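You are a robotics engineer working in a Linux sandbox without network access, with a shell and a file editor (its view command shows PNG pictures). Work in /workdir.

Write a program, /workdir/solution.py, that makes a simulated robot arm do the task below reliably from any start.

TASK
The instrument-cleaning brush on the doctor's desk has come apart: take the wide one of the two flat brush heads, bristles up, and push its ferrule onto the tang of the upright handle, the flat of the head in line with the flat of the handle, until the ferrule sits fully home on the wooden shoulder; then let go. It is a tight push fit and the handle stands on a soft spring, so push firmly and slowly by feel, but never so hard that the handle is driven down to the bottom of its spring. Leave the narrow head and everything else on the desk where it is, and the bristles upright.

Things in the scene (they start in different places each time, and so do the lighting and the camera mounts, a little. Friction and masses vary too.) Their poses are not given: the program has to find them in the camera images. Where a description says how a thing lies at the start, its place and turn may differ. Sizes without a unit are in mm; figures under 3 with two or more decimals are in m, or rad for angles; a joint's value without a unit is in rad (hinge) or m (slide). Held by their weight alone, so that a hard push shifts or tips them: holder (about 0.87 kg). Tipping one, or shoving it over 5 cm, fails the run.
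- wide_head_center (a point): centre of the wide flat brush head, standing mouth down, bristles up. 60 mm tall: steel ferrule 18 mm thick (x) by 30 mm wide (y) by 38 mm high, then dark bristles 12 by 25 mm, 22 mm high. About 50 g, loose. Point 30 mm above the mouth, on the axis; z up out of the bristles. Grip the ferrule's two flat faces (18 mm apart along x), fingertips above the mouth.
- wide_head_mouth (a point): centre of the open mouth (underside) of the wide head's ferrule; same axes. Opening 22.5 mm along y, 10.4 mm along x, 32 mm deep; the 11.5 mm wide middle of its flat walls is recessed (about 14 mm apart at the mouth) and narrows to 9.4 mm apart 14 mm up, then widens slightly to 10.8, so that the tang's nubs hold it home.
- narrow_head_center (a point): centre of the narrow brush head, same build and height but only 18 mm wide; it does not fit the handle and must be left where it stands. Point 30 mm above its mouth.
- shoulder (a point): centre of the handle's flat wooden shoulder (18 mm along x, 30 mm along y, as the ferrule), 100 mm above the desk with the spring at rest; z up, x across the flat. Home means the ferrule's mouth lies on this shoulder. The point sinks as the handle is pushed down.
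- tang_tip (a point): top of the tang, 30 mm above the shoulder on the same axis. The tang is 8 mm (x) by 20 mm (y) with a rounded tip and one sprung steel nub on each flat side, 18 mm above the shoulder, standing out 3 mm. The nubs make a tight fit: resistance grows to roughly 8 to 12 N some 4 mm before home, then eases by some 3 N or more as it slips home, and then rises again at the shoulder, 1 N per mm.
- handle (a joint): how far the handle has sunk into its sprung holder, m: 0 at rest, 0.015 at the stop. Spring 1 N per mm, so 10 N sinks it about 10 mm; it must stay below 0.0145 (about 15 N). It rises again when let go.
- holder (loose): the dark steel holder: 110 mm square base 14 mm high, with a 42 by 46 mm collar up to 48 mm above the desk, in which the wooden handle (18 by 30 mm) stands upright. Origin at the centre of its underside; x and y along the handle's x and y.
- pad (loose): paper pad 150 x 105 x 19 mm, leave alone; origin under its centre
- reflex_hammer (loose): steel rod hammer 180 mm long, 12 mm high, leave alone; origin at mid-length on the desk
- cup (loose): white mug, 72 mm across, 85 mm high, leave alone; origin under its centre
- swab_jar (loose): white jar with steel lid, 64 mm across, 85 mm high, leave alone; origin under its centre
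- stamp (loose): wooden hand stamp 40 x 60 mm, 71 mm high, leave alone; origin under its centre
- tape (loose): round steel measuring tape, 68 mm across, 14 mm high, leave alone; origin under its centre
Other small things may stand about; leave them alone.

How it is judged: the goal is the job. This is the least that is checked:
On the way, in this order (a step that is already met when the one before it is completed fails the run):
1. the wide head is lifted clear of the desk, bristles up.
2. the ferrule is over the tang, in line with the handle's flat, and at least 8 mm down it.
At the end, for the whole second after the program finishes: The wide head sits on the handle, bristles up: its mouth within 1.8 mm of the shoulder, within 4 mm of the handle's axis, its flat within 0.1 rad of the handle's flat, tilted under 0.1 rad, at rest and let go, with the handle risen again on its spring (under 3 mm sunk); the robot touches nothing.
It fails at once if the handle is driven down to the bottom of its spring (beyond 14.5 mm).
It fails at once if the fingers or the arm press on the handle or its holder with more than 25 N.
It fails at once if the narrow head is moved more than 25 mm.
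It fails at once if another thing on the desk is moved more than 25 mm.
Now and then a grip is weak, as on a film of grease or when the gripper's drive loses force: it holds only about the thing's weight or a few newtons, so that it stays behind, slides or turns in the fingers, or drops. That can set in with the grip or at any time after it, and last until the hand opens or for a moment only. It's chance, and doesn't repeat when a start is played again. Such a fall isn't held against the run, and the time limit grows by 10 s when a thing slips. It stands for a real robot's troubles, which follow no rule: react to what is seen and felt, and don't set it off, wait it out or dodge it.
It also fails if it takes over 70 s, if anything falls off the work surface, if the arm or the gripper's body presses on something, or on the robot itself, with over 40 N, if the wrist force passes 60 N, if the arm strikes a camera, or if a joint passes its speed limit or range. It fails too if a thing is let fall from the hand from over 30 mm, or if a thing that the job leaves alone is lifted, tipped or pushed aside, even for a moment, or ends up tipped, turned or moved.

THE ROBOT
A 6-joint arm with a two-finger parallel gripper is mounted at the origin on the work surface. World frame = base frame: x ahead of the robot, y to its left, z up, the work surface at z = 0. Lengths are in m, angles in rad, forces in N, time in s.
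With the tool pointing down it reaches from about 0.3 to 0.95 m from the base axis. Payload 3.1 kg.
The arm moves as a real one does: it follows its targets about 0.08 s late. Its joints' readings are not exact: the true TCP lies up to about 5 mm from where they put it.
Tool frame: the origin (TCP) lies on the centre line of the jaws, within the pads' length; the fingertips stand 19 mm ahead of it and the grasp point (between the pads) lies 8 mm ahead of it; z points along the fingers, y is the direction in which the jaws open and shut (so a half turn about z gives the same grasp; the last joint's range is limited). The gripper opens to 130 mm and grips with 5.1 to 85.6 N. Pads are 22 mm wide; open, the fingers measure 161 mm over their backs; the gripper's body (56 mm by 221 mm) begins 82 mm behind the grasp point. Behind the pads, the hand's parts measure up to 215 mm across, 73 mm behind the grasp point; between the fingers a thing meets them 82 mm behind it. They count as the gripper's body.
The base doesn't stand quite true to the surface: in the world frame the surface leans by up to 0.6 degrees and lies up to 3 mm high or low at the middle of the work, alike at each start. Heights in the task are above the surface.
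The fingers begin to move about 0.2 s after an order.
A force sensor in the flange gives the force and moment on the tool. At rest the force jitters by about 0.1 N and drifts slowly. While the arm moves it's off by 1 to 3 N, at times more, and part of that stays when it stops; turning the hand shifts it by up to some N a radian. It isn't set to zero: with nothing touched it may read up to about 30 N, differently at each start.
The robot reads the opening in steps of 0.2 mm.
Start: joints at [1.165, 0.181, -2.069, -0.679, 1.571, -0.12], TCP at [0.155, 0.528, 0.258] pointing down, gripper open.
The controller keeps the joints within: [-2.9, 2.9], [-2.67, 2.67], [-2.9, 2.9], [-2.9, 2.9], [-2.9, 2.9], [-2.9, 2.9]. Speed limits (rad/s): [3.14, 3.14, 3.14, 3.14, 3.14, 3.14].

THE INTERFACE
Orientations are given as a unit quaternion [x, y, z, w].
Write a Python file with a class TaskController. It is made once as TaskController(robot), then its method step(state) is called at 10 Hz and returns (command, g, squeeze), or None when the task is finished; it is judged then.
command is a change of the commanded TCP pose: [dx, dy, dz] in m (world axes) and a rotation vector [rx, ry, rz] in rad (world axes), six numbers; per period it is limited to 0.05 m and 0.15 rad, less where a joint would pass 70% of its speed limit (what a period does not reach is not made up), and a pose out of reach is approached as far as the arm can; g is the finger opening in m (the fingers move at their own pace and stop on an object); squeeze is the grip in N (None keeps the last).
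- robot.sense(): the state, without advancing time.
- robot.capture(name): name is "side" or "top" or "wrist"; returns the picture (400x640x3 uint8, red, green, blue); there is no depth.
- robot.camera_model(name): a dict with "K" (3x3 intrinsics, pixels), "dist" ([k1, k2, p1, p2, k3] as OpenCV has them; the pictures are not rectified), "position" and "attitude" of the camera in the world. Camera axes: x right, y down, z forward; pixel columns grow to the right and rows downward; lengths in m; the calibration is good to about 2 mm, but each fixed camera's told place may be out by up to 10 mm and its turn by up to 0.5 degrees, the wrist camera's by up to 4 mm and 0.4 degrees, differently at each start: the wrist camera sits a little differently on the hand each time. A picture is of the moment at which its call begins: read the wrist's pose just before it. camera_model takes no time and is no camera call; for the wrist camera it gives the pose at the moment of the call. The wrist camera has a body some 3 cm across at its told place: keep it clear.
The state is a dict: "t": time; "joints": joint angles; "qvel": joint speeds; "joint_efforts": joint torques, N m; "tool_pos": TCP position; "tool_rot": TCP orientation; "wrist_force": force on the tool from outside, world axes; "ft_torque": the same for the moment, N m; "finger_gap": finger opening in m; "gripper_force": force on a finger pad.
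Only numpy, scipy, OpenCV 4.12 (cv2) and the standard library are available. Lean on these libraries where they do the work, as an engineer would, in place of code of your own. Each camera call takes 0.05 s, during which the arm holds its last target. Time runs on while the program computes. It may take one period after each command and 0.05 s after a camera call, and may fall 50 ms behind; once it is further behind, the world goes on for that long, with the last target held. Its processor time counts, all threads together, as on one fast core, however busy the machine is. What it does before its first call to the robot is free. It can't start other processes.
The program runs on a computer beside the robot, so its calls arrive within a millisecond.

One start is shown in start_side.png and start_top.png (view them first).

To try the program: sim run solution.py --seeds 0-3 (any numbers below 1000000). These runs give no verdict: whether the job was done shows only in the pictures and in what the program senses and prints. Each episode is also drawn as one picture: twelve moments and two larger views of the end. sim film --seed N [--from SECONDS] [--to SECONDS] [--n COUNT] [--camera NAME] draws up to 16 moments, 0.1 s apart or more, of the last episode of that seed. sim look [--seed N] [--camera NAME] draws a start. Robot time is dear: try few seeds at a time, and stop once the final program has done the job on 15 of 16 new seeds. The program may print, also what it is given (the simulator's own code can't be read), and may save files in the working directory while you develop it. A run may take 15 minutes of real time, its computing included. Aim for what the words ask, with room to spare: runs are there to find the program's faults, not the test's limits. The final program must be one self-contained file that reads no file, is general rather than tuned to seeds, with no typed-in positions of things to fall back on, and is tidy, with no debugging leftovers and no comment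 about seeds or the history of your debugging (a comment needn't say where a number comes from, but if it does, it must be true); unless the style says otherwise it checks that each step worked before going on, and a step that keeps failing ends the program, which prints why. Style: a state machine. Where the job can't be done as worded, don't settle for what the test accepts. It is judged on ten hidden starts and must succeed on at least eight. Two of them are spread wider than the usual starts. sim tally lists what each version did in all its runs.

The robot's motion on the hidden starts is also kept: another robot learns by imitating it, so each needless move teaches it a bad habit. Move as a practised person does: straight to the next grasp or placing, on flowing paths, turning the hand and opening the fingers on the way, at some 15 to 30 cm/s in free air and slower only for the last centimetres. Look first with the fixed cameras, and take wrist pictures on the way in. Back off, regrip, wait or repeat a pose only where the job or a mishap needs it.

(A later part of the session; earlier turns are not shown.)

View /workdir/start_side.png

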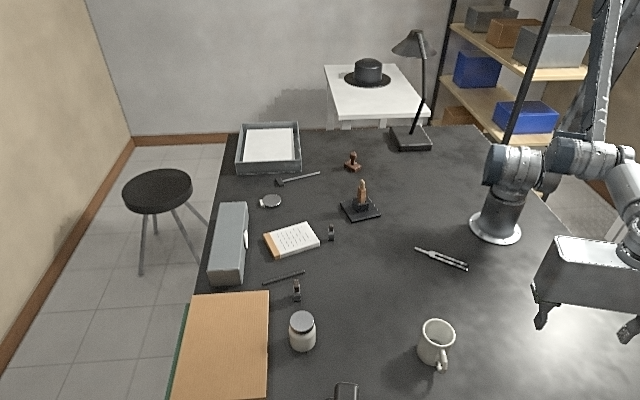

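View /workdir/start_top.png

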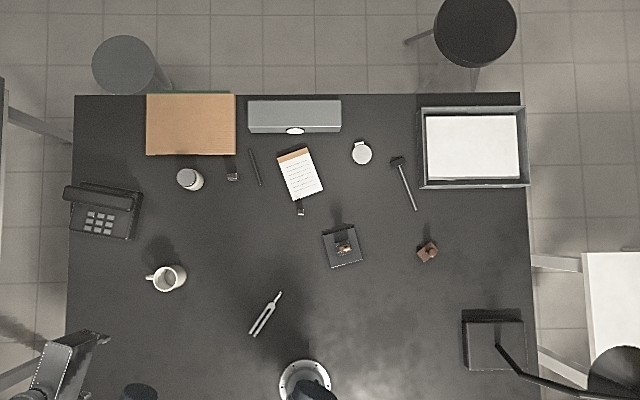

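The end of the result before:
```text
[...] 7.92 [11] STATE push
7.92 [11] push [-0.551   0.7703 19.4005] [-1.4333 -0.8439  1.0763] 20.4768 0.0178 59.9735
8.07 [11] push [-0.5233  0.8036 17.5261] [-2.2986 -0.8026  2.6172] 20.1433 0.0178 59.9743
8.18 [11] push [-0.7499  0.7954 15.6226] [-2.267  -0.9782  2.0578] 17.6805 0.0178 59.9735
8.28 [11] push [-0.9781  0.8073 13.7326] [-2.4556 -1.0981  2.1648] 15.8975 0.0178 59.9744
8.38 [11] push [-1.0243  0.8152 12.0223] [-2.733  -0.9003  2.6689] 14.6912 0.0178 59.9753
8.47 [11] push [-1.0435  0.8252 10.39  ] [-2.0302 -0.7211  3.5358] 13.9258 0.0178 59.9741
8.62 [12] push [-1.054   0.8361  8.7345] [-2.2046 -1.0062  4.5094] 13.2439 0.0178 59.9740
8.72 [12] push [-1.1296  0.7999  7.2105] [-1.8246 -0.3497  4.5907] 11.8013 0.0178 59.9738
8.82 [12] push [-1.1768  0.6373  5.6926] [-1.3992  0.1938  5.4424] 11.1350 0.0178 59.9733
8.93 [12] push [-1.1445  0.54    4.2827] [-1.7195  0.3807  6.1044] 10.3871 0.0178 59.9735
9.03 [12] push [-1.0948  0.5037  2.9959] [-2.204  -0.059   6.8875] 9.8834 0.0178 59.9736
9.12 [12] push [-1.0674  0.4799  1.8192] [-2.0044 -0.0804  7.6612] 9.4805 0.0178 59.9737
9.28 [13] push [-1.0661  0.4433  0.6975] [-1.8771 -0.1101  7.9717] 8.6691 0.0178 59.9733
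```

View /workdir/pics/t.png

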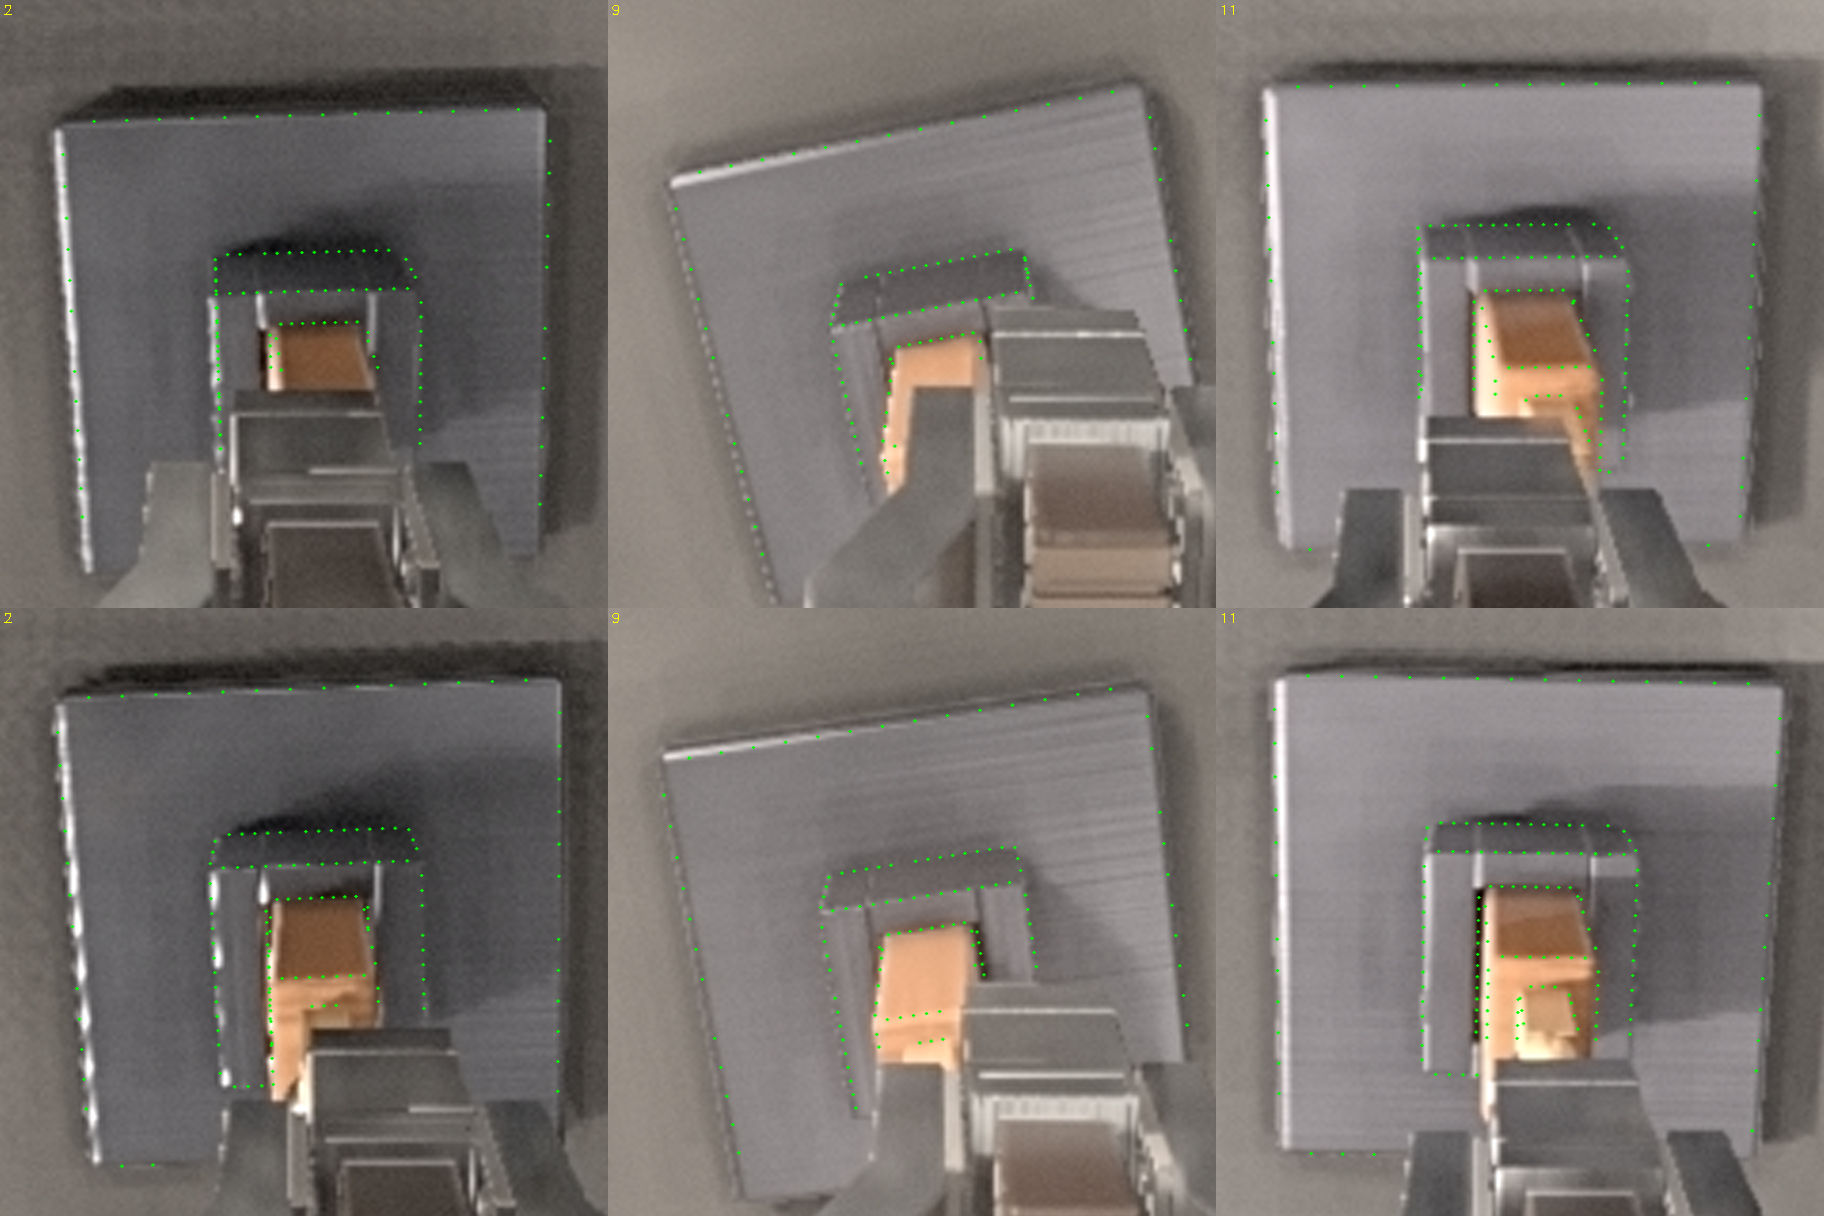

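```bash
cd /workdir; cat > src.py <<'E'
"""Push the wide brush head onto the tang of its handle.

The fixed cameras find the heads and the handle roughly. On the way in, edge models fitted to wrist
pictures find them to about a millimetre, and the push is then made by feel.

    survey -> approach -> descend -> grasp -> carry -> align -> enter -> push -> release

After a mishap: back_off (the mouth missed the tang), regrip (the head slipped on the tang),
set_down (it shifted in the air) and find_again (it stayed behind or fell).
"""
import copy
import itertools
from collections import Counter, deque, namedtuple

import cv2
import numpy as np
from scipy import ndimage
from scipy.optimize import least_squares
from scipy.spatial.transform import Rotation

cv2.setNumThreads(1)

MM = 1e-3
UP = np.array([0.0, 0.0, 1.0])


# -------------------------------------------------------------------- geometry

def turn(rotvec):
    return cv2.Rodrigues(np.asarray(rotvec, float))[0]


def wrap(angle):
    return (angle + np.pi) % (2 * np.pi) - np.pi


class Pose:
    """A rigid transform: rotation matrix R, then translation p."""

    def __init__(self, p=(0, 0, 0), R=np.eye(3)):
        self.p, self.R = np.array(p, float), np.array(R, float)

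    @classmethod
    def from_quat(cls, p, quat):
        return cls(p, Rotation.from_quat(quat).as_matrix())

    def __matmul__(self, other):
        return Pose(self.apply(other.p), self.R @ other.R)

    def apply(self, points):
        return np.asarray(points) @ self.R.T + self.p

    def inv(self):
        return Pose(-self.R.T @ self.p, self.R.T)

    def moved(self, twist):
        """Shifted by twist[:3] and turned about its own origin by twist[3:]."""
        return Pose(self.p + twist[:3], turn(twist[3:]) @ self.R)

    def yawed(self, angle):
        return Pose(self.p, turn(angle * UP) @ self.R)

    def twist_to(self, other):
        return np.r_[other.p - self.p, Rotation.from_matrix(other.R @ self.R.T).as_rotvec()]


def box(x, y, z0, z1):
    """Lowest and highest corner of a box centred on the z axis, from sizes in mm."""
    return np.array([[-x / 2, -y / 2, z0], [x / 2, y / 2, z1]]) * MM


def box_edges(corners):
    return [(a, b) for a, b in itertools.combinations(itertools.product(*corners.T), 2)
            if np.count_nonzero(np.subtract(a, b)) == 1]


def first_hit(eye, rays, boxes):
    """How many ray lengths from the eye each ray first meets a box (infinite if never)."""
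    reach = (np.asarray(boxes)[:, :, None] - eye) / (rays + 1e-12)
    enter, leave = reach.min(1).max(-1), reach.max(1).min(-1)
    return np.where((enter < leave) & (leave > 0), enter, np.inf).min(0)


def hidden(points, eye, boxes):
    return first_hit(eye, points - eye, boxes) < 1 if len(boxes) else np.zeros(len(points), bool)


class Shape:
    """Points sampled along the edges of a thing, and the boxes that can hide them."""

    def __init__(self, boxes, edges, spacing=2.5 * MM):
        points, steps = [], []
        for a, b in np.array(edges):
            length = np.linalg.norm(b - a)
            count = int(np.clip(round(length / spacing), 2, 14))
            points += list(a + np.outer((np.arange(count) + 1) / (count + 1), b - a))
            steps += [(b - a) * spacing / length] * count
        self.points, self.steps = np.array(points), np.array(steps)
        self.boxes = [corners + np.array([[0.1], [-0.1]]) * MM for corners in boxes]


def head_shape(width):
    ferrule, bristles = box(18, width, 0, 38), box(12, width - 5.5, 38, 60)
    return Shape([ferrule, bristles], box_edges(ferrule) + box_edges(bristles), 2 * MM)


def handle_shape():
    """Holder and handle, measured inside their bevels. The wood's edges are the clearest and count twice."""
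    base, collar, slot = box(107, 107, 0, 14), box(41.5, 45.5, 14, 48), box(20, 32, 14, 48)
    wood, tang = box(18, 30, 48, 100), box(8, 20, 100, 126)
    edges = [(a, b) for part in (base, slot) for a, b in box_edges(part) if a[2] == part[1, 2]]
    edges += [(a, b) for a, b in box_edges(wood) if b[2] == wood[1, 2]] * 2
    edges += [(a, b) for a, b in box_edges(tang) if a[2] == tang[0, 2]]
    return Shape([base, collar, wood, tang], edges + box_edges(collar))


def finger_shape(gap):
    """The outline of the fingers as the wrist camera sees it, in the tool frame. The tips count thrice."""
    outline = np.array([[11, 3, -4], [11, 3, 19], [11, 9.7, 19], [11, 9.7, -8.7], [11, 17, -30]]) * MM
    outline[:, 1] += gap / 2
    edges = [edge for line in (outline, outline * [1, -1, 1]) for edge in zip(line, line[1:])]
    return Shape([], edges + [edges[1], edges[5]] * 2)


def finger_boxes(gap):
    """The space the fingers take up, in the tool frame."""
    parts = np.array([[[-12, 0.5, -10], [12, 11, 20]], [[-12, 3, -60], [12, 19, -10]]]) * MM
    parts[..., 1] += gap / 2
    return list(parts) + list(np.sort(parts * [1, -1, 1], axis=1))


WIDE, NARROW, HANDLE = head_shape(30), head_shape(18), handle_shape()
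SHOULDER, TANG, BASE = 100 * MM, 30 * MM, 14 * MM


# ---------------------------------------------------------------------- vision

FAINT_EDGE = 3.5        # the edge strength that counts half
GOOD_FIT = 0.45         # the least score at which a shape is taken as found
BROWN = 8.0             # how much browner than the desk bristles are at the least

Match = namedtuple("Match", "score pose")


class View:
    """A picture and the camera that took it."""

    def __init__(self, image, model):
        self.image, self.camera = image, Pose.from_quat(model["position"], model["attitude"])
        self.K, self.dist = np.asarray(model["K"]), np.asarray(model["dist"])
        self.last_row = image.shape[0] - 6
        self.blockers = []
        smooth = cv2.GaussianBlur(np.sqrt(image.astype(np.float32) + 10), (0, 0), 0.7)
        # Two channels: brightness, and red less blue.
        self.smooth = cv2.transform(smooth, 20 * np.array([[0.33, 0.34, 0.33], [1.6, 0.0, -1.6]]))

    def project(self, points):
        local = (np.asarray(points) - self.camera.p) @ self.camera.R
        xy = local[..., :2] / local[..., 2:]
        r2 = (xy ** 2).sum(-1, keepdims=True)
        radial = 1 + r2 * (self.dist[0] + r2 * (self.dist[1] + r2 * self.dist[4]))
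        return xy * radial * np.diag(self.K)[:2] + self.K[:2, 2]

    def on_plane(self, pixel, height):
        xy = cv2.undistortPoints(np.reshape(pixel, (1, 1, 2)).astype(float), self.K, self.dist)
        ray = self.camera.R @ np.r_[xy.ravel(), 1]
        return self.camera.p + ray * (height - self.camera.p[2]) / ray[2]

    def sample(self, pixels):
        spots = pixels.reshape(-1, *pixels.shape[-2:]).astype(np.float32)
        values = cv2.remap(self.smooth, spots, None, cv2.INTER_LINEAR, borderMode=cv2.BORDER_REPLICATE)
        return values.reshape(pixels.shape)

    def edges(self, shape, pose):
        """The shape's edge points in sight, their pixels and edge normals, and the share that is in sight."""
        facing = ~hidden(shape.points, pose.inv().apply(self.camera.p), shape.boxes)
        points, steps = shape.points[facing], shape.steps[facing]
        along = self.project(pose.apply(points + steps)) - self.project(pose.apply(points))
        length = np.linalg.norm(along, axis=1)
        # Foreshortened edges keep only as many points as their length in the picture warrants.
        worth = np.minimum(1, length / np.percentile(length, 75))
        kept = np.diff(np.floor(np.cumsum(worth)), prepend=0) > 0
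        points, normals = points[kept], along[kept] @ [[0, 1], [-1, 0]] / length[kept, None]
        world = pose.apply(points)
        pixels = self.project(world)
        seen = (pixels > 5).all(1) & (pixels < [self.image.shape[1] - 6, self.last_row]).all(1)
        for frame, boxes in self.blockers:
            local = frame.inv()
            seen &= ~hidden(local.apply(world), local.apply(self.camera.p), boxes)
        return points[seen], pixels[seen], normals[seen], seen.mean()

    def contrast(self, pixels, normals, offsets):
        """Edge strength across each point's edge, at half-pixel offsets along its normal."""
        steps = np.r_[offsets[0] - 0.5, offsets, offsets[-1] + 0.5]
        spots = pixels[:, None] + steps[:, None] * normals[:, None]
        along = (normals @ [[0, 1], [-1, 0]])[:, None]
        profile = np.mean([self.sample(spots + k * along) for k in (-1.2, 0, 1.2)], 0)
        return np.linalg.norm(profile[:, 2:] - profile[:, :-2], axis=-1)


class WristView(View):
    """A wrist picture; mount is the camera's offset from its told place, in the tool frame."""

    def __init__(self, image, model, state, mount):
        super().__init__(image, model)
        self.tool, self.gap = Pose.from_quat(state["tool_pos"], state["tool_rot"]), state["finger_gap"]
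        self.told = self.tool.inv() @ self.camera
        self.camera = self.tool @ Pose(mount) @ self.told
        self.last_row = 310   # the gripper's body fills the picture below this
        self.blockers = [(self.tool, finger_boxes(self.gap))]

    def from_tool(self, mount, fingers_block=True):
        """The same picture with the tool frame as its world."""
        view = copy.copy(self)
        view.camera = Pose(mount) @ self.told
        view.blockers = [(Pose(), finger_boxes(self.gap))] if fingers_block else []
        return view

    def past(self, held):
        """The same picture with the held head in the way."""
        view = copy.copy(self)
        view.blockers = self.blockers + [(self.tool @ held, [box(21, 33, -1.5, 62)])]
        return view


def best(matches):
    return max(matches, key=lambda match: match.score)


def search(view, shape, poses, radius, zoom=1):
    """For each pose, the best match when its edges slide over the picture by up to radius pixels."""
    outlines = [view.edges(shape, pose) for pose in poses]
    pixels = np.vstack([outline[1] for outline in outlines])
    if not len(pixels):
        return [Match(0.0, pose) for pose in poses]
    corner = np.floor(pixels.min(0)) - radius - 2
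    size = ((pixels.max(0) - corner + radius + 3) * zoom).astype(int)
    patch = cv2.warpAffine(view.smooth, np.c_[np.eye(2) / zoom, corner], tuple(size),
                           flags=cv2.INTER_LINEAR | cv2.WARP_INVERSE_MAP, borderMode=cv2.BORDER_REPLICATE)
    gx, gy = (cv2.Sobel(patch, -1, *order, scale=zoom / 8) for order in ((1, 0), (0, 1)))
    xx, xy, yy = (cv2.GaussianBlur((a * b).sum(-1), (0, 0), 0.6) for a, b in ((gx, gx), (gx, gy), (gy, gy)))
    layers = []   # one per edge direction
    for angle in np.arange(12) * np.pi / 12:
        c, s = np.float32(np.cos(angle)), np.float32(np.sin(angle))
        across = c * c * xx + 2 * c * s * xy + s * s * yy
        layers.append(across / (across + 2 * (xx + yy - across) + FAINT_EDGE ** 2))
    reach = int(radius * zoom)
    windows = np.lib.stride_tricks.sliding_window_view(np.array(layers), (2 * reach + 1,) * 2, (1, 2))
    matches = []
    for pose, (points, pixels, normals, share) in zip(poses, outlines):
        if share < 0.15:
            matches.append(Match(0.0, pose))
            continue
        column, row = np.round((pixels - corner) * zoom).astype(int).T - reach
        layer = np.round(np.arctan2(normals[:, 1], normals[:, 0]) * 12 / np.pi).astype(int) % 12
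        _, score, _, where = cv2.minMaxLoc(windows[layer, row, column].mean(0))
        middle = pose.apply(points.mean(0))
        found = view.on_plane(view.project(middle) + (np.array(where) - reach) / zoom, middle[2])
        matches.append(Match(score, Pose(pose.p + found - middle, pose.R)))
    return matches


def refine(sightings, pose, spread, prior=None, windows=(3.0, 2.0, 1.5)):
    """Fit a pose to the edges in (view, shape) pairs; spread is the prior's uncertainty per twist axis."""
    prior = prior or pose
    twist, score = prior.twist_to(pose), 0.0
    for window in windows:
        offsets = np.arange(-window, window + 0.1, 0.5)
        found, agreement = [], []
        for view, shape in sightings:
            points, pixels, normals, share = view.edges(shape, prior.moved(twist))
            if share < 0.15:
                continue
            strength = view.contrast(pixels, normals, offsets)
            inner = strength[:, 1:-1]
            is_peak = (inner >= strength[:, :-2]) & (inner > strength[:, 2:])
            merit = is_peak * np.sqrt(inner) * np.exp(-0.5 * (offsets[1:-1] / window) ** 2)
            rows, peak = np.arange(len(points)), merit.argmax(1) + 1
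            before, at, after = (strength[rows, peak + k] for k in (-1, 0, 1))
            shift = offsets[peak] + 0.25 * np.clip((after - before) / (2 * at - before - after + 1e-6), -1, 1)
            weight = is_peak.any(1) * at ** 2 / (at ** 2 + FAINT_EDGE ** 2)
            found.append((view, points, pixels + shift[:, None] * normals, normals * np.sqrt(weight)[:, None]))
            agreement.append(weight * np.exp(-0.5 * shift ** 2))
        if not found:
            break

        def residuals(change):
            trial = prior.moved(twist + change * spread)
            misses = np.concatenate([((view.project(trial.apply(points)) - targets) * normals).sum(1)
                                     for view, points, targets, normals in found])
            return np.r_[0.5 * misses / np.sqrt(1 + np.abs(misses) / 0.7), twist / spread + change]

        twist = twist + least_squares(residuals, np.zeros(6), method="lm", xtol=1e-3, ftol=1e-3).x * spread
        score = np.concatenate(agreement).mean()
    return Match(score, prior.moved(twist))


def locate(view, shape, poses, spread, radius=5):
    """Search near the poses, refine the three best matches and keep the winner."""
    matches = sorted(search(view, shape, poses, radius), key=lambda match: -match.score)
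    return best(refine([(view, shape)], match.pose, spread) for match in matches[:3])


def fan(pose, reach, step):
    """A pose turned either way about the vertical, by up to reach degrees."""
    return [pose.yawed(angle) for angle in np.radians(np.arange(-reach, reach + step / 2, step))]


def is_wide_head(view, match):
    """Whether a match is good and has bristles over the wide head's whole width, and none on its ferrule."""
    points = np.array([[0, y, 57] for y in range(-10, 11, 5)] + [[0, 0, 8]]) * MM
    pixels = view.project(match.pose.apply(points))
    angles = np.linspace(0, 2 * np.pi, 24, endpoint=False)
    around = pixels.mean(0) + 70 * np.c_[np.cos(angles), np.sin(angles)]
    brown = view.sample(pixels)[:, 1] - np.median(view.sample(around)[:, 1])
    tufts = brown[:-1][pixels[:-1, 1] < view.last_row]
    view.dbg = brown
    lying = match.pose.R[2, 2] < 0.5
    return match.score > GOOD_FIT and len(tufts) > 0 and tufts.min() > BROWN and not (lying and brown[-1] > BROWN)


def brown_patches(view):
    """Centres of the patches that have the colour and about the size of bristles."""
    colour = view.smooth[:view.last_row, :, 1]
    mask = cv2.morphologyEx((colour > np.median(colour) + 1.4 * BROWN).astype(np.uint8), cv2.MORPH_OPEN, None)
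    _, _, stats, centres = cv2.connectedComponentsWithStats(mask)
    return centres[(stats[:, cv2.CC_STAT_AREA] > 120) & (stats[:, cv2.CC_STAT_AREA] < 4000)]


class Imprint:
    """The pattern of edges along the held head's middle, as the wrist camera saw it at the grip.

    Sought again in later pictures, it tells whether the head has slid. Views are in the tool frame.
    """

    SLIDES = np.arange(-20, 20.1, 0.5) * MM

    def __init__(self, view, held):
        eye, angles = view.camera.p * [1, 0, 1], np.arange(0.1, 0.65, 0.0012)
        rays = np.c_[-np.sin(angles), np.zeros_like(angles), np.cos(angles)]
        depth = first_hit(held.inv().apply(eye), rays @ held.R, [box(18, 30, -4, 38), box(12, 25, 38, 60)])
        points = eye + (rays * depth[:, None].clip(0, 1))[np.isfinite(depth)]
        points = points[view.project(points)[:, 1] < view.last_row]
        self.points = points + np.outer(np.linspace(-3.5, 3.5, 7) * MM, [0, 1, 0])[:, None]
        self.axis = held.R[:, 2]
        self.pattern = self.read(view, np.zeros(1))[0][0]

    def read(self, view, slides):
        pixels = view.project(self.points + np.outer(slides, self.axis)[:, None, None])
        slope = np.linalg.norm(np.gradient(view.sample(pixels).mean(1), axis=1), axis=-1)
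        slope /= ndimage.gaussian_filter1d(slope, 10, axis=1) + 0.5
        return ndimage.gaussian_filter1d(slope, 1.2, axis=1), pixels[:, 0, :, 1] < view.last_row

    def slide(self, view):
        """How far the head has slid along its axis since the last look; None if it has turned or gone."""
        patterns, seen = self.read(view, self.SLIDES)
        likeness = np.array([np.corrcoef(pattern[valid], self.pattern[valid])[0, 1] * np.sqrt(valid.mean())
                             if valid.sum() > 20 else 0.0 for pattern, valid in zip(patterns, seen)])
        steady = np.abs(self.SLIDES) <= 1.2 * MM
        self.dbg = likeness[steady].max(), self.SLIDES[steady][likeness[steady].argmax()], likeness[~steady].max(), self.SLIDES[~steady][likeness[~steady].argmax()]
        index = np.argmax(likeness + 0.15 * steady)
        if likeness[index] < (0.25 if steady[index] else 0.5):
            return None
        # The reflections in the steel change as the hand moves, so the pattern keeps learning.
        self.pattern = np.where(seen[index], (self.pattern + patterns[index]) / 2, self.pattern)
        slide = 0.0 if steady[index] else self.SLIDES[index]
        self.points = self.points + slide * self.axis
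        return slide


def woodiness(image):
    red, _, blue = cv2.split(cv2.GaussianBlur(image.astype(np.float32), (0, 0), 0.8))
    return (((red - blue) / (red + 20) - 0.12) / 0.15).clip(0, 1)


def texture(image):
    grey = cv2.GaussianBlur(cv2.cvtColor(image, cv2.COLOR_RGB2GRAY).astype(np.float32), (0, 0), 0.7)
    energy = cv2.GaussianBlur(np.abs(cv2.Laplacian(grey, -1)), (0, 0), 1.3)
    return ((energy - 3.5) / 5.5).clip(0, 1)


def paleness(image):
    red = cv2.GaussianBlur(image[..., 0], (0, 0), 1)
    excess = cv2.morphologyEx(red, cv2.MORPH_TOPHAT, np.ones((75, 75), np.uint8))
    return ((excess.astype(np.float32) - 45) / 30).clip(0, 1)


class Survey:
    """Finds things on the desk by sweeping both fixed cameras' pictures over a grid of places within reach."""

    CELL = 4 * MM

    def __init__(self, side, top):
        self.side, self.top = side, top
        axes = np.arange(0.26, 0.84, self.CELL), np.arange(-0.46, 0.48, self.CELL)
        self.grid = np.dstack(np.meshgrid(*axes, indexing="ij"))

    def layer(self, view, picture, height):
        """The picture resampled on the grid, at a height above the desk."""
        coarse = self.grid[::4, ::4]
        pixels = view.project(np.dstack([coarse, np.full(coarse.shape[:2], height)])).astype(np.float32)
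        pixels = cv2.warpAffine(pixels, np.c_[4 * np.eye(2), [0, 0]], self.grid.shape[1::-1],
                                borderMode=cv2.BORDER_REPLICATE)
        return cv2.remap(picture, pixels, None, cv2.INTER_LINEAR)

    def ring(self, layer, inner, outer):
        """The layer's mean over a ring about each cell."""
        n = int(outer / self.CELL)
        radius = np.hypot(*np.mgrid[-n:n + 1, -n:n + 1]) * self.CELL
        kernel = ((radius >= inner) & (radius <= outer)).astype(np.float32)
        return cv2.filter2D(layer, -1, kernel / kernel.sum())

    def peaks(self, score, count):
        cells = np.argwhere((score == ndimage.maximum_filter(score, 15)) & (score > 0.15))
        cells = sorted(map(tuple, cells), key=lambda cell: -score[cell])[:count]
        return [(score[cell], Pose(np.r_[self.grid[cell], 0])) for cell in cells]

    def match(self, shape, poses, zoom):
        """The best of the poses in both pictures; each camera may be off by its own few pixels."""
        above, beside = (search(view, shape, poses, 5, zoom) for view in (self.top, self.side))
        return best(Match((a.score + b.score) / 2, a.pose) for a, b in zip(above, beside))

    def handle(self):
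        """The handle is a slim column of wood colour on a square base."""
        side, top = woodiness(self.side.image), woodiness(self.top.image)
        column = np.mean([self.layer(self.side, side, z) for z in (0.06, 0.075, 0.09, 0.105)], 0)
        column -= (np.roll(column, 8, 0) + np.roll(column, -8, 0)) / 2
        above = self.layer(self.top, top, SHOULDER)
        spot = self.ring(above, 0, 12 * MM) - 2 * self.ring(above, 26 * MM, 44 * MM)
        score = np.sqrt(cv2.GaussianBlur(column, (0, 0), 1).clip(0, 1) * spot.clip(0, 1))
        matches = [self.match(HANDLE, fan(place, 87, 6), 1) for _, place in self.peaks(score, 4)]
        return best(matches + [Match(0.0, None)])

    def heads(self, handle):
        """Poses that may be the wide head's, likeliest first. A head is a small, dull, finely textured column."""
        side, top = texture(self.side.image), texture(self.top.image)
        slices = np.array([self.layer(self.side, side, z) for z in (0.005, 0.02, 0.035, 0.05)])
        flanks = np.array([np.roll(slices[2], cells, 0) for cells in (-7, 7)])
        column = (slices.min(0) + slices.mean(0) - flanks.min(0) - flanks.mean(0) / 2) / 2
        above = self.layer(self.top, top, 0.035)
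        spot = self.ring(above, 0, 9 * MM) - self.ring(above, 26 * MM, 36 * MM)
        pale = self.ring(self.layer(self.top, paleness(self.top.image), 0.035), 0, 22 * MM)
        score = np.sqrt(cv2.GaussianBlur(column, (0, 0), 1).clip(0, 1) * cv2.dilate(spot, None).clip(0, 1))
        score *= (1.1 - 2.5 * pale).clip(0, 1)
        score[(np.abs((self.grid - handle.p[:2]) @ handle.R[:2, :2]) < 63 * MM).all(-1)] = 0
        found = []
        for merit, place in self.peaks(score, 5):
            wide, narrow = self.match(WIDE, fan(place, 84, 12), 2), self.match(NARROW, fan(place, 37.5, 15), 2)
            found.append((merit + max(wide.score, narrow.score), wide.score - narrow.score, wide.pose))
        found.sort(key=lambda head: -head[0])
        self.dbg = list(found)
        found[:2] = sorted(found[:2], key=lambda head: -head[1])
        return [pose for _, _, pose in found]

    def crockery(self):
        """Points on top of the tall white things, the cup and the jar."""
        side, top = paleness(self.side.image), paleness(self.top.image)
        tall = np.min([self.layer(self.top, top, 0.085), self.layer(self.side, side, 0.02),
                       self.layer(self.side, side, 0.08)], 0) > 0.5
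        places = self.grid[::2, ::2][tall[::2, ::2]]
        return np.c_[places, np.full(len(places), 0.085)]


# ---------------------------------------------------------------------- motion

PERIOD = 0.1
DOWN = turn([0, 0, np.pi / 2]) @ turn([np.pi, 0, 0])   # tool pointing down, jaws along the world's x


def tool_pose(coords):
    """The tool pose for path coordinates: x, y, z, yaw, and pitch about the jaw axis."""
    return Pose(coords[:3], turn(coords[3] * UP) @ DOWN @ turn([0, coords[4], 0]))


def tool_coords(pose):
    yaw = np.arctan2(pose.R[1, 1], pose.R[0, 1])
    local = (turn(yaw * UP) @ DOWN).T @ pose.R
    return np.r_[pose.p, yaw, np.arctan2(local[0, 2], local[2, 2])]


def last_joint(tool):
    """About the angle of the arm's last joint at a tool pose."""
    wrist = tool.apply([0, 0, -0.3])
    bearing = np.arctan2(wrist[1], wrist[0]) - np.arcsin(min(1, 0.066 / np.hypot(*wrist[:2])))
    axis = tool.R.T @ [-np.sin(bearing), np.cos(bearing), 0]
    return wrap(-np.pi / 2 - np.arctan2(axis[1], axis[0]))


class Stroke:
    """One smooth displacement: speed up, cruise, slow down."""

    RAMP = 0.6

    def __init__(self, delta, duration, time=0.0):
        self.delta, self.duration, self.time = delta, duration, time

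    @property
    def left(self):
        return max(0.0, round(self.duration - self.time, 6))

    def share(self):
        ramp = min(self.RAMP, self.duration / 2)

        def ramped(t):
            t = max(t, 0.0)
            return t - ramp / 2 if t > ramp else (t - ramp / np.pi * np.sin(np.pi * t / ramp)) / 2

        cruise_end = self.duration - ramp
        return (ramped(self.time) - ramped(self.time - cruise_end)) / cruise_end


class Motion:
    """The tool's path as a sum of overlapping strokes, so that corners blend and corrections flow in."""

    TURN_RATE = 1.1

    def __init__(self, tool):
        self.commanded = tool
        self.coords = self.goal = tool_coords(tool)
        self.strokes = []
        self.pace, self.last_command = np.zeros(5), np.zeros(6)
        self.in_contact = False

    @property
    def left(self):
        return max((stroke.left for stroke in self.strokes), default=0.0)

    def delta_to(self, tool):
        """From the present goal to a tool pose, turning the way that keeps the last joint within its range."""
        delta = tool_coords(tool) - self.goal
        winding = last_joint(tool) - last_joint(tool_pose(self.goal)) + delta[3]
        delta[3] -= 2 * np.pi * np.round(winding / (2 * np.pi))
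        return delta

    def add(self, delta, speed=0.28, duration=0.3):
        cruise = max(np.linalg.norm(delta[:3]) / speed, np.linalg.norm(delta[3:]) / self.TURN_RATE)
        ramp = min(Stroke.RAMP, max(cruise, np.sqrt(0.4 * cruise)))
        self.strokes.append(Stroke(delta, max(duration, cruise + ramp)))
        self.goal = self.goal + delta
        return self.strokes[-1]

    def go(self, tool, **pace):
        return self.add(self.delta_to(tool), **pace)

    def rise(self, height, **pace):
        return self.add(np.r_[0, 0, height, 0, 0], **pace)

    def creep(self, offset):
        """Move by a small offset within this period."""
        self.goal = self.goal + np.r_[offset, 0, 0]

    def brake(self):
        """Drop what is planned and slow to a stop."""
        self.strokes = [Stroke(2 * self.pace, 4 * PERIOD, 2 * PERIOD)]
        self.goal = self.coords + self.pace
        return self.strokes[0]

    def command(self, tool):
        """The next command. While the arm is slow and touches nothing, its standing error is trimmed out."""
        if not self.in_contact:
            error = self.commanded.twist_to(tool) + 0.8 * self.last_command
            haste = np.linalg.norm(self.last_command.reshape(2, 3), axis=1) / [6 * MM, 0.02]
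            self.commanded = self.commanded.moved(0.25 * error / (1 + np.repeat(haste, 3) ** 2))
        for stroke in self.strokes:
            stroke.time += PERIOD
        self.strokes = [stroke for stroke in self.strokes if stroke.left > 0]
        coords = self.goal - sum(stroke.delta * (1 - stroke.share()) for stroke in self.strokes)
        self.coords, self.pace = coords, coords - self.coords
        twist = self.commanded.twist_to(tool_pose(coords))
        self.last_command = twist / max(1, np.linalg.norm(twist[:3]) / 0.05, np.linalg.norm(twist[3:]) / 0.15)
        self.commanded = self.commanded.moved(self.last_command)
        return self.last_command


# ------------------------------------------------------------------------ task

SPRING = 1000.0         # N/m
SQUEEZE = 60.0          # N
PUSH_LIMIT = 13.0       # N: above the nubs' resistance, below the bottom of the spring
HOVER = 95 * MM         # above the grip, with the fingertips clear of the cup and the jar
CLEARANCE = 11 * MM     # between each open finger and the ferrule
FULLY_OPEN = 0.13
JOINT6_RANGE = 2.8
AIMS = np.array([[0, 0, 0], [0, 2, 0], [0, -2, 0], [1.5, 0, 0], [-1.5, 0, 0], [0, 4, 0], [0, -4, 0]]) * MM

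# How far a fit may stray from where it starts: x, y, z and the turns about them.
MOUNT_SPREAD = np.array([4 * MM, 4 * MM, 4 * MM, 0.001, 0.001, 0.004])
HEAD_SPREAD = np.array([5 * MM, 5 * MM, 2 * MM, 0.004, 0.004, 0.2])
HANDLE_SPREAD = np.array([5 * MM, 5 * MM, 1 * MM, 0.004, 0.004, 0.2])
HELD_SPREAD = np.array([1 * MM, 0.5 * MM, 0.5 * MM, 0.003, 0.005, 0.003])
ON_TANG_SPREAD = np.array([1 * MM, 1 * MM, 3 * MM, 0.04, 0.04, 0.04])

# The ways a head can rest, with its axis or its mouth that high above the ground: standing, on a flat, on an edge.
RESTS = [Pose(), Pose(9 * MM * UP, turn([0, np.pi / 2, 0])), Pose(15 * MM * UP, turn([np.pi / 2, 0, 0]))]

Grip = namedtuple("Grip", "head width")   # the head's pose in the tool frame, and its width between the fingers


def make_grip(pitch=0.0, height=27 * MM, offset=0.0, by_edges=False):
    """A grip on the ferrule, with the grasp point at a height above the mouth and an offset from the axis."""
    tool = tool_pose([0, offset, height, 0, pitch]) @ Pose([0, 0, -8 * MM])
    if by_edges:
        return Grip((Pose().yawed(np.pi / 2) @ tool).inv(), 30 * MM)
    return Grip(tool.inv(), 18 * MM)


def grips_for(head):
    """The grips that suit the way a head rests, best first."""
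    if head.R[2, 2] > 0.5:
        return [make_grip(pitch) for pitch in (0, 0.2, -0.2, 0.35, -0.35, 0.5, -0.5)]
    # A fallen head is taken with the hand leaning over its bristles; leaning the other way then stands it up.
    on_flat = abs(head.R[2, 0]) > 0.5
    offset = (9 if on_flat else 3) * MM
    return [make_grip(np.radians(lean - 90), 22 * MM, offset, on_flat) for lean in (35, 45, 25, 55)]


def half_turns(pose):
    """The heads and the handle look the same when turned half about their axes."""
    return pose, pose @ Pose().yawed(np.pi)


class Abort(Exception):
    """The job cannot go on."""


class TaskController:
    """A state machine. Each state is a generator that yields once per period and returns the next state."""

    def __init__(self, robot):
        self.robot = robot
        self.state = self.tool = self.motion = None
        self.opening = FULLY_OPEN
        self.forces = deque(maxlen=3)
        self.tare = None
        self.mount = np.zeros(3)            # the wrist camera's offset from its told place
        self.finger_views = deque(maxlen=3)
        self.handle = self.head = None      # poses in the world; the head's is where it last rested
        self.ground = 0.0                   # the height of the head's origin where it rests
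        self.candidates, self.bystanders = [], []
        self.crockery = None
        self.grip = self.held = self.imprint = None
        self.aim = AIMS[0]
        self.on_tang = self.regripped = False
        self.mishaps = Counter()
        self.machine = self.run()

    def step(self, state):
        self.state = state
        self.tool = Pose.from_quat(state["tool_pos"], state["tool_rot"])
        self.motion = self.motion or Motion(self.tool)
        self.forces.append(state["wrist_force"])
        if next(self.machine, "finished") == "finished":
            return None
        return self.motion.command(self.tool), self.opening, SQUEEZE

    def run(self):
        state = self.survey
        try:
            while state:
                self.note('STATE', state.__name__)
                state = yield from state()
        except Abort as reason:
            print(f"Giving up in state '{state.__name__}': {reason}.")
            yield from self.until(self.motion.brake())

    def mishap(self, what, allowed=3):
        print(f"{self.state['t']:.1f} s: {what}")
        self.mishaps[what] += 1
        if self.mishaps[what] > allowed:
            raise Abort(f"{what}, {self.mishaps[what]} times")
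        return self.mishaps[what]

    # ---- Moving and feeling

    @staticmethod
    def until(stroke, left=0.0):
        while stroke.left > left:
            yield

    def holding(self):
        return abs(self.state["finger_gap"] - self.grip.width) < 1.5 * MM

    def while_holding(self, stroke, left=0.0):
        while stroke.left > left and self.holding():
            yield

    def open_fingers(self):
        self.opening = self.grip.width + 2 * CLEARANCE
        for _ in range(15):
            yield
            if self.state["finger_gap"] > self.grip.width + CLEARANCE:
                self.motion.in_contact = False
                return
        raise Abort("the fingers do not open")

    def force(self):
        return self.state["wrist_force"] - self.tare

    def give_way(self, force, speed):
        """Move up or down for one period, yielding to sideways force."""
        sideways = force[:2] - force[:2].clip(-0.7, 0.7)
        self.motion.creep(np.r_[(0.12 * MM * sideways).clip(-0.5 * MM, 0.5 * MM), speed * PERIOD])

    def unload(self):
        """Rise until the handle is back up on its spring."""
        for _ in range(20):
            force = self.force()
            if force[2] < 3:
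                return
            self.give_way(force, np.interp(force[2], [3, 8], [0.012, 0.028]))
            yield

    # ---- Planning

    def over_head(self, height):
        return Pose(height * UP) @ self.head @ self.grip.head.inv()

    def over_handle(self, height):
        """The tool pose that holds the mouth at a height above the shoulder."""
        return self.handle @ Pose(self.aim + (SHOULDER + height) * UP) @ self.held.inv()

    def mouth_height(self):
        """Of the held head, above the shoulder's place of rest."""
        return (self.tool @ self.held).p[2] - self.handle.p[2] - SHOULDER

    def turns_to(self, pose, held):
        """The half turns of a head's pose that the hand can take it to, the nearer one first."""
        tools = [(option @ held.inv(), option) for option in half_turns(pose)]
        tools.sort(key=lambda entry: abs(self.motion.delta_to(entry[0])[3]))
        return [option for tool, option in tools if tool.R[2, 2] < 0 and abs(last_joint(tool)) < JOINT6_RANGE]

    def plan_grip(self):
        """Choose a grip at which the gripper's body is clear of everything tall; tells if there is one."""
        tall = [self.crockery, self.handle.apply(np.outer([0.05, 0.07, 0.09, 0.11, 0.13], UP))]
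        tall += [[other.p + 0.06 * UP] for other in self.bystanders]
        for grip in grips_for(self.head):
            for head in self.turns_to(self.head, grip.head):
                x, y, z = (grip.head @ head.inv()).apply(np.vstack(tall)).T
                if not np.any((np.abs(x) < 0.048) & (np.abs(y) < 0.13) & (z < -0.058)):
                    self.head, self.grip = head, grip
                    return True
        return False

    def hover_for(self, place):
        """How high above a grip to fly in: higher if the handle stands near the way there."""
        way = np.linspace(self.tool.p[:2], place[:2], 30)
        near = np.linalg.norm(way - self.handle.p[:2], axis=1).min() < 0.1
        return HOVER + 0.05 * near

    # ---- Looking

    def fixed_view(self, name):
        model = self.robot.camera_model(name)
        return View(self.robot.capture(name), model)

    def wrist_view(self, calibrate=False):
        """A wrist picture; the fingers in it can serve to find where the camera really sits."""
        state, model = self.robot.sense(), self.robot.camera_model("wrist")
        view = WristView(self.robot.capture("wrist"), model, state, self.mount)
        if calibrate:
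            local, shape = view.from_tool(np.zeros(3), fingers_block=False), finger_shape(view.gap)
            start = Pose(-self.mount)
            if not self.finger_views:
                start = best(search(local, shape, [Pose(z * MM * UP) for z in range(-4, 5, 2)], 14)).pose
            self.finger_views.append((local, shape))
            fit = refine(self.finger_views, start, MOUNT_SPREAD, Pose())
            self.mount = -fit.pose.p
            view.camera = view.tool @ Pose(self.mount) @ view.told
            self.note('mount', self.mount * 1e3, fit.score)
        return view

    def see_head(self, view, start):
        """Fit the resting head near a starting pose; tells whether it is there."""
        start = Pose(np.r_[start.p[:2], self.ground], start.R)
        fit = locate(view, WIDE, fan(start, 7, 3.5), HEAD_SPREAD)
        found = is_wide_head(view, fit)
        self.note('head', fit.score, fit.pose.p * 1e3, np.arctan2(fit.pose.R[1, 0], fit.pose.R[0, 0]), found, view.dbg.round(0), view.tool.p * 1e3, view.gap)
        if found:
            self.head = Pose(fit.pose.p, start.R).yawed(start.twist_to(fit.pose)[5])
        return found

    def see_handle(self, view, roughly_known=False):
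        """Fit the holder and handle past the held head; tells whether they are there."""
        view, start = view.past(self.held), Pose(self.handle.p * [1, 1, 0], self.handle.R)
        if roughly_known:
            start = best(search(view, HANDLE, fan(start, 12, 3), 26)).pose
        fit = locate(view, HANDLE, fan(start, 3, 1.5), HANDLE_SPREAD)
        self.note('handle', fit.score, fit.pose.apply(SHOULDER * UP) * 1e3, np.arctan2(fit.pose.R[1, 0], fit.pose.R[0, 0]))
        if fit.score > GOOD_FIT:
            foot = fit.pose.apply(SHOULDER * UP) - SHOULDER * UP
            self.handle = Pose(foot, start.R).yawed(start.twist_to(fit.pose)[5])
        return fit.score > GOOD_FIT

    def see_slide(self, view):
        """Update the head's pose in the hand; returns how far it has slid, or None if it has turned or gone."""
        slide = self.imprint.slide(view.from_tool(self.mount)) if self.holding() else None
        self.note('slide', slide, getattr(self.imprint, 'dbg', ''))
        if slide:
            self.held = self.held @ Pose(slide * UP)
        return slide

    def note_hold(self, view, expected):
        """Measure the head's pose in the hand and take its imprint."""
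        view = view.from_tool(self.mount)
        self.held = Pose(refine([(view, WIDE)], expected, HELD_SPREAD, windows=(1.5,)).pose.p, expected.R)
        self.imprint = Imprint(view, self.held)
        self.note('held0', self.held.p * 1e3, expected.p * 1e3)

    def head_on_tang(self, view):
        """The pose of the head if it is on the tang, home or not. Only partly on, it may lean."""
        poses = [self.handle @ Pose((SHOULDER + gap * MM) * UP, turn([lean, 0, 0]))
                 for gap in range(0, 25, 3) for lean in ((0,) if gap < 15 else (-0.2, -0.1, 0, 0.1, 0.2))]
        fit = locate(view, WIDE, poses, ON_TANG_SPREAD, radius=4)
        found = is_wide_head(view, fit)
        self.note('ontang', fit.score, self.handle.inv().apply(fit.pose.p) * 1e3, self.handle.R.T @ self.handle.twist_to(fit.pose)[3:], found, view.dbg.round(0))
        return fit.pose if found else None

    def head_on_desk(self, view):
        """The best match of the head anywhere in the picture, standing or fallen, and its resting height."""
        finds = []
        for pixel in brown_patches(view):
            place = view.on_plane(pixel, 0.02)
            if any(np.linalg.norm((view.on_plane(pixel, 0.055) - other.p)[:2]) < 0.025 for other in self.bystanders):
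                continue
            on_holder = np.abs(self.handle.inv().apply(place)[:2]).max() < 0.055
            for rest in RESTS:
                rest = Pose(BASE * on_holder * UP) @ rest
                poses = []
                for pose in fan(rest, 176, 8):
                    bristles = pose.apply([0, 0, 52 * MM])
                    poses.append(Pose(pose.p + view.on_plane(pixel, bristles[2]) - bristles, pose.R))
                start = best(search(view, WIDE, poses, 10)).pose
                fit = locate(view, WIDE, fan(start, 8, 4), HEAD_SPREAD)
                ok = is_wide_head(view, fit)
                self.note('desk', pixel, fit.score, fit.pose.p * 1e3, fit.pose.R[2], ok, view.dbg.round(0), view.edges(WIDE, fit.pose)[3])
                if is_wide_head(view, fit) and view.edges(WIDE, fit.pose)[3] > 0.7:
                    finds.append((fit.score, start, rest.p[2]))
        return max(finds, key=lambda find: find[0])[1:] if finds else (None, None)

    # ---- States

    def survey(self):
        """Find the handle and the likeliest heads with the fixed cameras."""
        desk = Survey(self.fixed_view("side"), self.fixed_view("top"))
        score, self.handle = desk.handle()
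        if score < GOOD_FIT:
            self.mishap("the fixed cameras do not see the handle")
            yield
            return self.survey
        self.candidates, self.crockery = desk.heads(self.handle), desk.crockery()
        self.bystanders = self.candidates[1:2]
        self.note('survey', score, self.handle.p, [(h.p) for h in self.candidates[:2]])
        self.wrist_view(calibrate=True)
        return self.approach

    def approach(self):
        """Fly to the next candidate and make sure on the way in that it is the wide head."""
        if not self.candidates:
            raise Abort("the wide head is not found")
        surveyed = self.head = self.candidates.pop(0)
        self.bystanders = [other for other in self.bystanders if other is not surveyed]
        if not self.plan_grip():
            self.grip = make_grip()
        hover = self.hover_for(self.head.p)
        if self.motion.goal[2] < self.over_head(hover).p[2]:
            yield from self.until(self.motion.rise(self.over_head(hover).p[2] - self.motion.goal[2]), 0.2)
        stroke = self.motion.go(self.over_head(hover))
        yield from self.until(stroke, 0.8)
        self.opening = self.grip.width + 2 * CLEARANCE
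        for left in (0.5, 0.2, 0.0):
            yield from self.until(stroke, left)
            view = self.wrist_view()
            if view.edges(WIDE, self.head)[3] > 0.9 or left == 0:
                if self.see_head(view, best(search(view, WIDE, fan(surveyed, 86, 7.5), 32)).pose):
                    break
            yield
        else:
            self.mishap("this is not the wide head", allowed=5)
            self.bystanders.append(surveyed)
            return self.approach
        # The top camera is about as far off at the handle as it proved to be here.
        self.handle.p[:2] += (self.head.p - surveyed.p)[:2]
        if not self.plan_grip():
            raise Abort("there is no room to grip the head")
        yield from self.until(self.motion.go(self.over_head(hover), duration=0.5), 0.4)
        yield from self.until(stroke, 0.3)
        return self.descend

    def descend(self):
        """Lower the fingers about the head, correcting from wrist pictures."""
        self.tare = np.median(self.forces, 0)
        stroke = self.motion.go(self.over_head(0), speed=0.2)
        seen = False
        for left, calibrate in ((0.65, False), (0.45, True)):
            yield from self.until(stroke, left)
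            seen |= self.see_head(self.wrist_view(calibrate), self.head)
            self.motion.go(self.over_head(0), duration=0.4)
            yield
        while seen and self.force()[2] < 15:
            if self.motion.left <= 0.1:
                return self.grasp
            yield
        self.mishap("the way down to the head is not clear", allowed=2)
        return self.find_again

    def grasp(self):
        """Close on the ferrule and note how it sits in the hand."""
        self.opening = 0.0
        if not self.on_tang:
            self.see_head(self.wrist_view(), self.head)
        for _ in range(15):
            if self.state["finger_gap"] > self.grip.width + CLEARANCE:
                self.tare = np.median(self.forces, 0)
            else:
                self.motion.in_contact = True
            steady = self.holding()
            yield
            if steady and self.holding():
                break
        else:
            self.mishap("the fingers missed the ferrule")
            return self.find_again
        seen = self.tool.inv() @ self.head
        centred = Pose(np.r_[seen.p[0], self.grip.head.p[1], seen.p[2]], self.grip.head.R)
        self.note_hold(self.wrist_view(), centred)
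        if not self.on_tang:
            return self.carry
        upright = Pose((tool_pose(self.motion.goal) @ self.held).p, self.handle.R)
        yield from self.until(self.motion.go(upright @ self.held.inv()))
        return self.push

    def carry(self):
        """Lift the head and bring it over the tang in one arc."""
        self.motion.in_contact = False
        fallen = self.head.R[2, 2] < 0.5
        self.handle = self.turns_to(self.handle, self.held)[0]
        lift = self.motion.rise(self.over_handle(TANG + 30 * MM).p[2] - self.motion.goal[2])
        yield from self.while_holding(lift, lift.duration - 0.3)
        slide = self.see_slide(self.wrist_view())
        if slide is None or slide < -4 * MM:
            self.mishap("the head did not come up with the hand")
            return self.set_down
        if fallen:
            yield from self.while_holding(lift, 0.3)
        stroke = self.motion.go(self.over_handle(TANG + 30 * MM), duration=1.1)
        yield from self.while_holding(stroke, 0.3)
        if fallen and self.holding():
            self.note_hold(self.wrist_view(), self.held)   # stood up, it reflects other things
        return self.align

    def align(self):
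        """Line the mouth up with the tang from pictures that show both."""
        for first, duration, left in ((True, 0.8, 0.4), (False, 0.4, 0.1), (False, 0.3, 0.3)):
            view = self.wrist_view()
            if self.see_slide(view) is None:
                self.mishap("the head slipped on the way")
                return self.set_down
            if not self.see_handle(view, roughly_known=first):
                self.mishap("the wrist camera does not see the handle")
                yield from self.until(self.motion.go(self.over_handle(TANG + 30 * MM)))
                return self.align
            self.motion.go(self.over_handle(TANG + 8 * MM), duration=duration)
            yield from self.while_holding(self.motion, left)
        return self.enter

    def enter(self):
        """Slip the mouth over the tang's tip."""
        readings = list(self.forces)
        self.tare = np.median(readings, 0)
        while self.holding() and self.mouth_height() > TANG - 9 * MM:
            self.motion.in_contact = self.mouth_height() < TANG + MM
            if not self.motion.in_contact:
                readings.append(self.state["wrist_force"])
                self.tare = np.median(readings, 0)
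            force = self.force()
            self.note('enter', self.handle.inv().apply((self.tool @ self.held).p) * 1e3 - [0, 0, 100], self.handle.R.T @ force)
            if force[2] > 3.5:
                return self.back_off
            self.give_way(force * self.motion.in_contact, -0.02)
            yield
        if self.see_slide(self.wrist_view()) is None:
            self.mishap("the head slipped on the way")
            return self.set_down
        if self.mouth_height() > TANG - 5 * MM:
            return self.back_off
        self.on_tang = True
        return self.push

    def push(self):
        """Push by feel: over the nubs' peak, through the easing, and on until the shoulder answers."""
        self.motion.in_contact = True
        force, peak, valley = self.force(), 0.0, None
        for period in range(1, 100):
            force = 0.3 * force + 0.7 * self.force()
            load = force[2]
            gap = self.mouth_height() + load / SPRING
            self.note('push', self.handle.inv().apply((self.tool @ self.held).p) * 1e3 - [0, 0, 100], self.handle.R.T @ force, gap * 1e3, self.state["finger_gap"], self.state["gripper_force"])
            if valley is None:
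                peak = max(peak, load)
            if valley is not None or (peak > 6 and load < peak - 1.8):
                valley = load if valley is None else min(load, valley)
            # An easing well short of the shoulder was a catch giving way, not the nubs.
            if valley is not None and load > valley + 2.5 and gap > 3 * MM and not self.regripped:
                valley = None
            answered = valley is not None and load > valley + 2.5
            ended = answered or load > PUSH_LIMIT
            if gap < -7 * MM or ((ended or period % 6 == 0) and self.see_slide(self.wrist_view()) != 0):
                break
            if ended:
                yield from self.unload()
                if answered or gap < 2.5 * MM or self.regripped:
                    easing = "no easing" if valley is None else f"eased to {valley:.1f} N"
                    print(f"Home: peak {peak:.1f} N, {easing}, last {load:.1f} N, gap {gap / MM:.1f} mm.")
                    return self.release
                self.mishap("the ferrule stuck short of the shoulder", allowed=2)
                return self.push
            self.give_way(force, -np.interp(load, [1, 6, 9, 12], [0.02, 0.014, 0.009, 0.005]))
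            yield
        self.mishap("the head slipped in the push")
        yield from self.unload()
        return self.regrip

    def release(self):
        """Let go, rise clear and see that the head has stayed on."""
        yield from self.open_fingers()
        yield from self.until(self.motion.rise(0.06, speed=0.2))
        head = self.head_on_tang(self.wrist_view())
        if head is None or head.p[2] > self.handle.p[2] + SHOULDER + 14 * MM:
            self.mishap("the head is not seen seated", allowed=1)
            return self.regrip
        print("The head sits on the handle.")
        return None

    def back_off(self):
        """Lift off the tang's tip and aim a little to one side."""
        self.aim = AIMS[self.mishap("the mouth missed the tang", allowed=len(AIMS)) - 1]
        yield from self.until(self.motion.rise(15 * MM), 0.1)
        self.motion.in_contact = False
        yield from self.until(self.motion.go(self.over_handle(TANG + 20 * MM)), 0.1)
        return self.align

    def regrip(self):
        """Leave the head on the tang and take a fresh grip."""
        yield from self.open_fingers()
        self.head = self.head_on_tang(self.wrist_view())
        self.on_tang = self.regripped = self.head is not None
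        if not self.on_tang:
            return self.find_again
        yield from self.until(self.motion.go(self.over_head(0), speed=0.1, duration=0.5))
        return self.grasp

    def set_down(self):
        """Put a head that has shifted in the fingers back where it rested, by feel, and let go."""
        yield from self.until(self.motion.brake())
        if self.tool.p[2] > SHOULDER and self.state["finger_gap"] > 8 * MM:
            self.motion.in_contact = False
            yield from self.until(self.motion.rise(max(0, 0.21 - self.motion.goal[2])), 0.2)
            above = self.over_head(0)
            above.p[2] = self.motion.goal[2]
            stroke = self.motion.go(above)
            while stroke.left > 0.2 and self.state["finger_gap"] > 8 * MM:
                yield
            if self.state["finger_gap"] > 8 * MM:
                yield from self.until(self.motion.go(self.over_head(0.05)))
        self.tare = np.median(self.forces, 0)
        lowest = self.over_head(-15 * MM).p[2]
        while self.state["finger_gap"] > 8 * MM and self.force()[2] < 3 and self.motion.goal[2] > lowest:
            self.motion.creep(-0.035 * PERIOD * UP)
            yield
        over_tang = np.linalg.norm(((self.tool @ self.held).p - self.handle.p)[:2]) < 0.02
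        return self.regrip if over_tang else self.find_again

    def find_again(self):
        """Find the head on the desk with the wrist camera, and come over it for a new grip."""
        self.on_tang = self.regripped = False
        self.motion.brake()
        yield from self.open_fingers()
        place = self.motion.goal[:3].copy()
        yield from self.until(self.motion.rise(max(0, self.grip.head.p[2] + HOVER - self.motion.goal[2])), 0.1)
        head, ground = self.head_on_desk(self.wrist_view())
        yaw = self.motion.goal[3]
        for along in (-0.03, -0.16, 0.12):
            if head is not None:
                break
            self.opening = FULLY_OPEN
            yield from self.until(self.motion.rise(max(0, 0.21 - self.motion.goal[2])), 0.2)
            lookout = tool_pose([*place[:2], 0.21, yaw, 0]) @ Pose([along, 0, 0])
            yield from self.until(self.motion.go(lookout, duration=0.6))
            head, ground = self.head_on_desk(self.wrist_view())
        if head is None:
            raise Abort("the head is lost")
        self.head, self.ground = head, ground
        if not self.plan_grip():
            raise Abort("there is no room to grip the head where it lies")
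        self.opening = self.grip.width + 2 * CLEARANCE
        above = self.over_head(self.hover_for(head.p) + 0.02 * (head.R[2, 2] < 0.5))
        if self.motion.goal[2] < above.p[2] - 0.01:
            yield from self.until(self.motion.rise(above.p[2] - self.motion.goal[2]), 0.2)
        yield from self.until(self.motion.go(above), 0.2)
        return self.descend
E
python3 - <<'E'
s=open('run.sh').read()
s=s.replace("(cat vis.py; tail -n +2 surv.py; echo; tail -n +2 ctl.py; cat wrap.py) > dev.py","cat src.py wrap.py $2 > dev.py")
open('run.sh','w').write(s)
s=open('summ.py').read().replace("'head (('","'False'")
open('summ.py','w').write(s)
E
sed -i 's/^from vis import/from src import/' dbg.py
sim run probe0.py --seeds 24-71 > p0.log; python3 ren.py p0.log
cat > t6.py <<'E'
from dbg import *
import glob
ims=[];fs=sorted(glob.glob('data/s0*.pkl'))
for f in fs:
    d=pickle.load(open(f,'rb')); t=time.process_time()
    s,tp=[View(d[n][1],d[n][0]) for n in ('side','top')]
    S=Survey(s,tp); H=S.handle(); hs=S.heads(H.pose); C=S.crockery()
    print(f[6:9],'%.2f'%(time.process_time()-t),'H %.2f'%H.score,H.pose.p[:2].round(2),round(np.arctan2(H.pose.R[1,0],H.pose.R[0,0]),2),'d%.0f'%(np.linalg.norm(H.pose.p-hs[0].p)*1e3),' | '.join('%s %.2f %.2f'%(p.p[:2].round(2),a,b) for a,b,p in S.dbg[:3]))
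    im=tp.image[...,::-1].copy()
    for k,p in enumerate(hs[:2]): cv2.circle(im,tuple(tp.project(p.p+[0,0,.03]).round().astype(int)),11,(0,255,0) if k<1 else (0,0,255))
    for p in tp.project(C).round().astype(int): im[p[1],p[0]]=(255,0,255)
    cv2.line(im,*[tuple(tp.project(H.pose.apply([0,y,.1])).round().astype(int)) for y in (-.06,.06)],(255,255,0))
    im=im[115:315,150:470]; cv2.putText(im,f[7:9],(2,13),0,.45,(0,255,255)); ims.append(im)
grid(ims[24:],6)
E
OMP_NUM_THREADS=1 python3 t6.py
```

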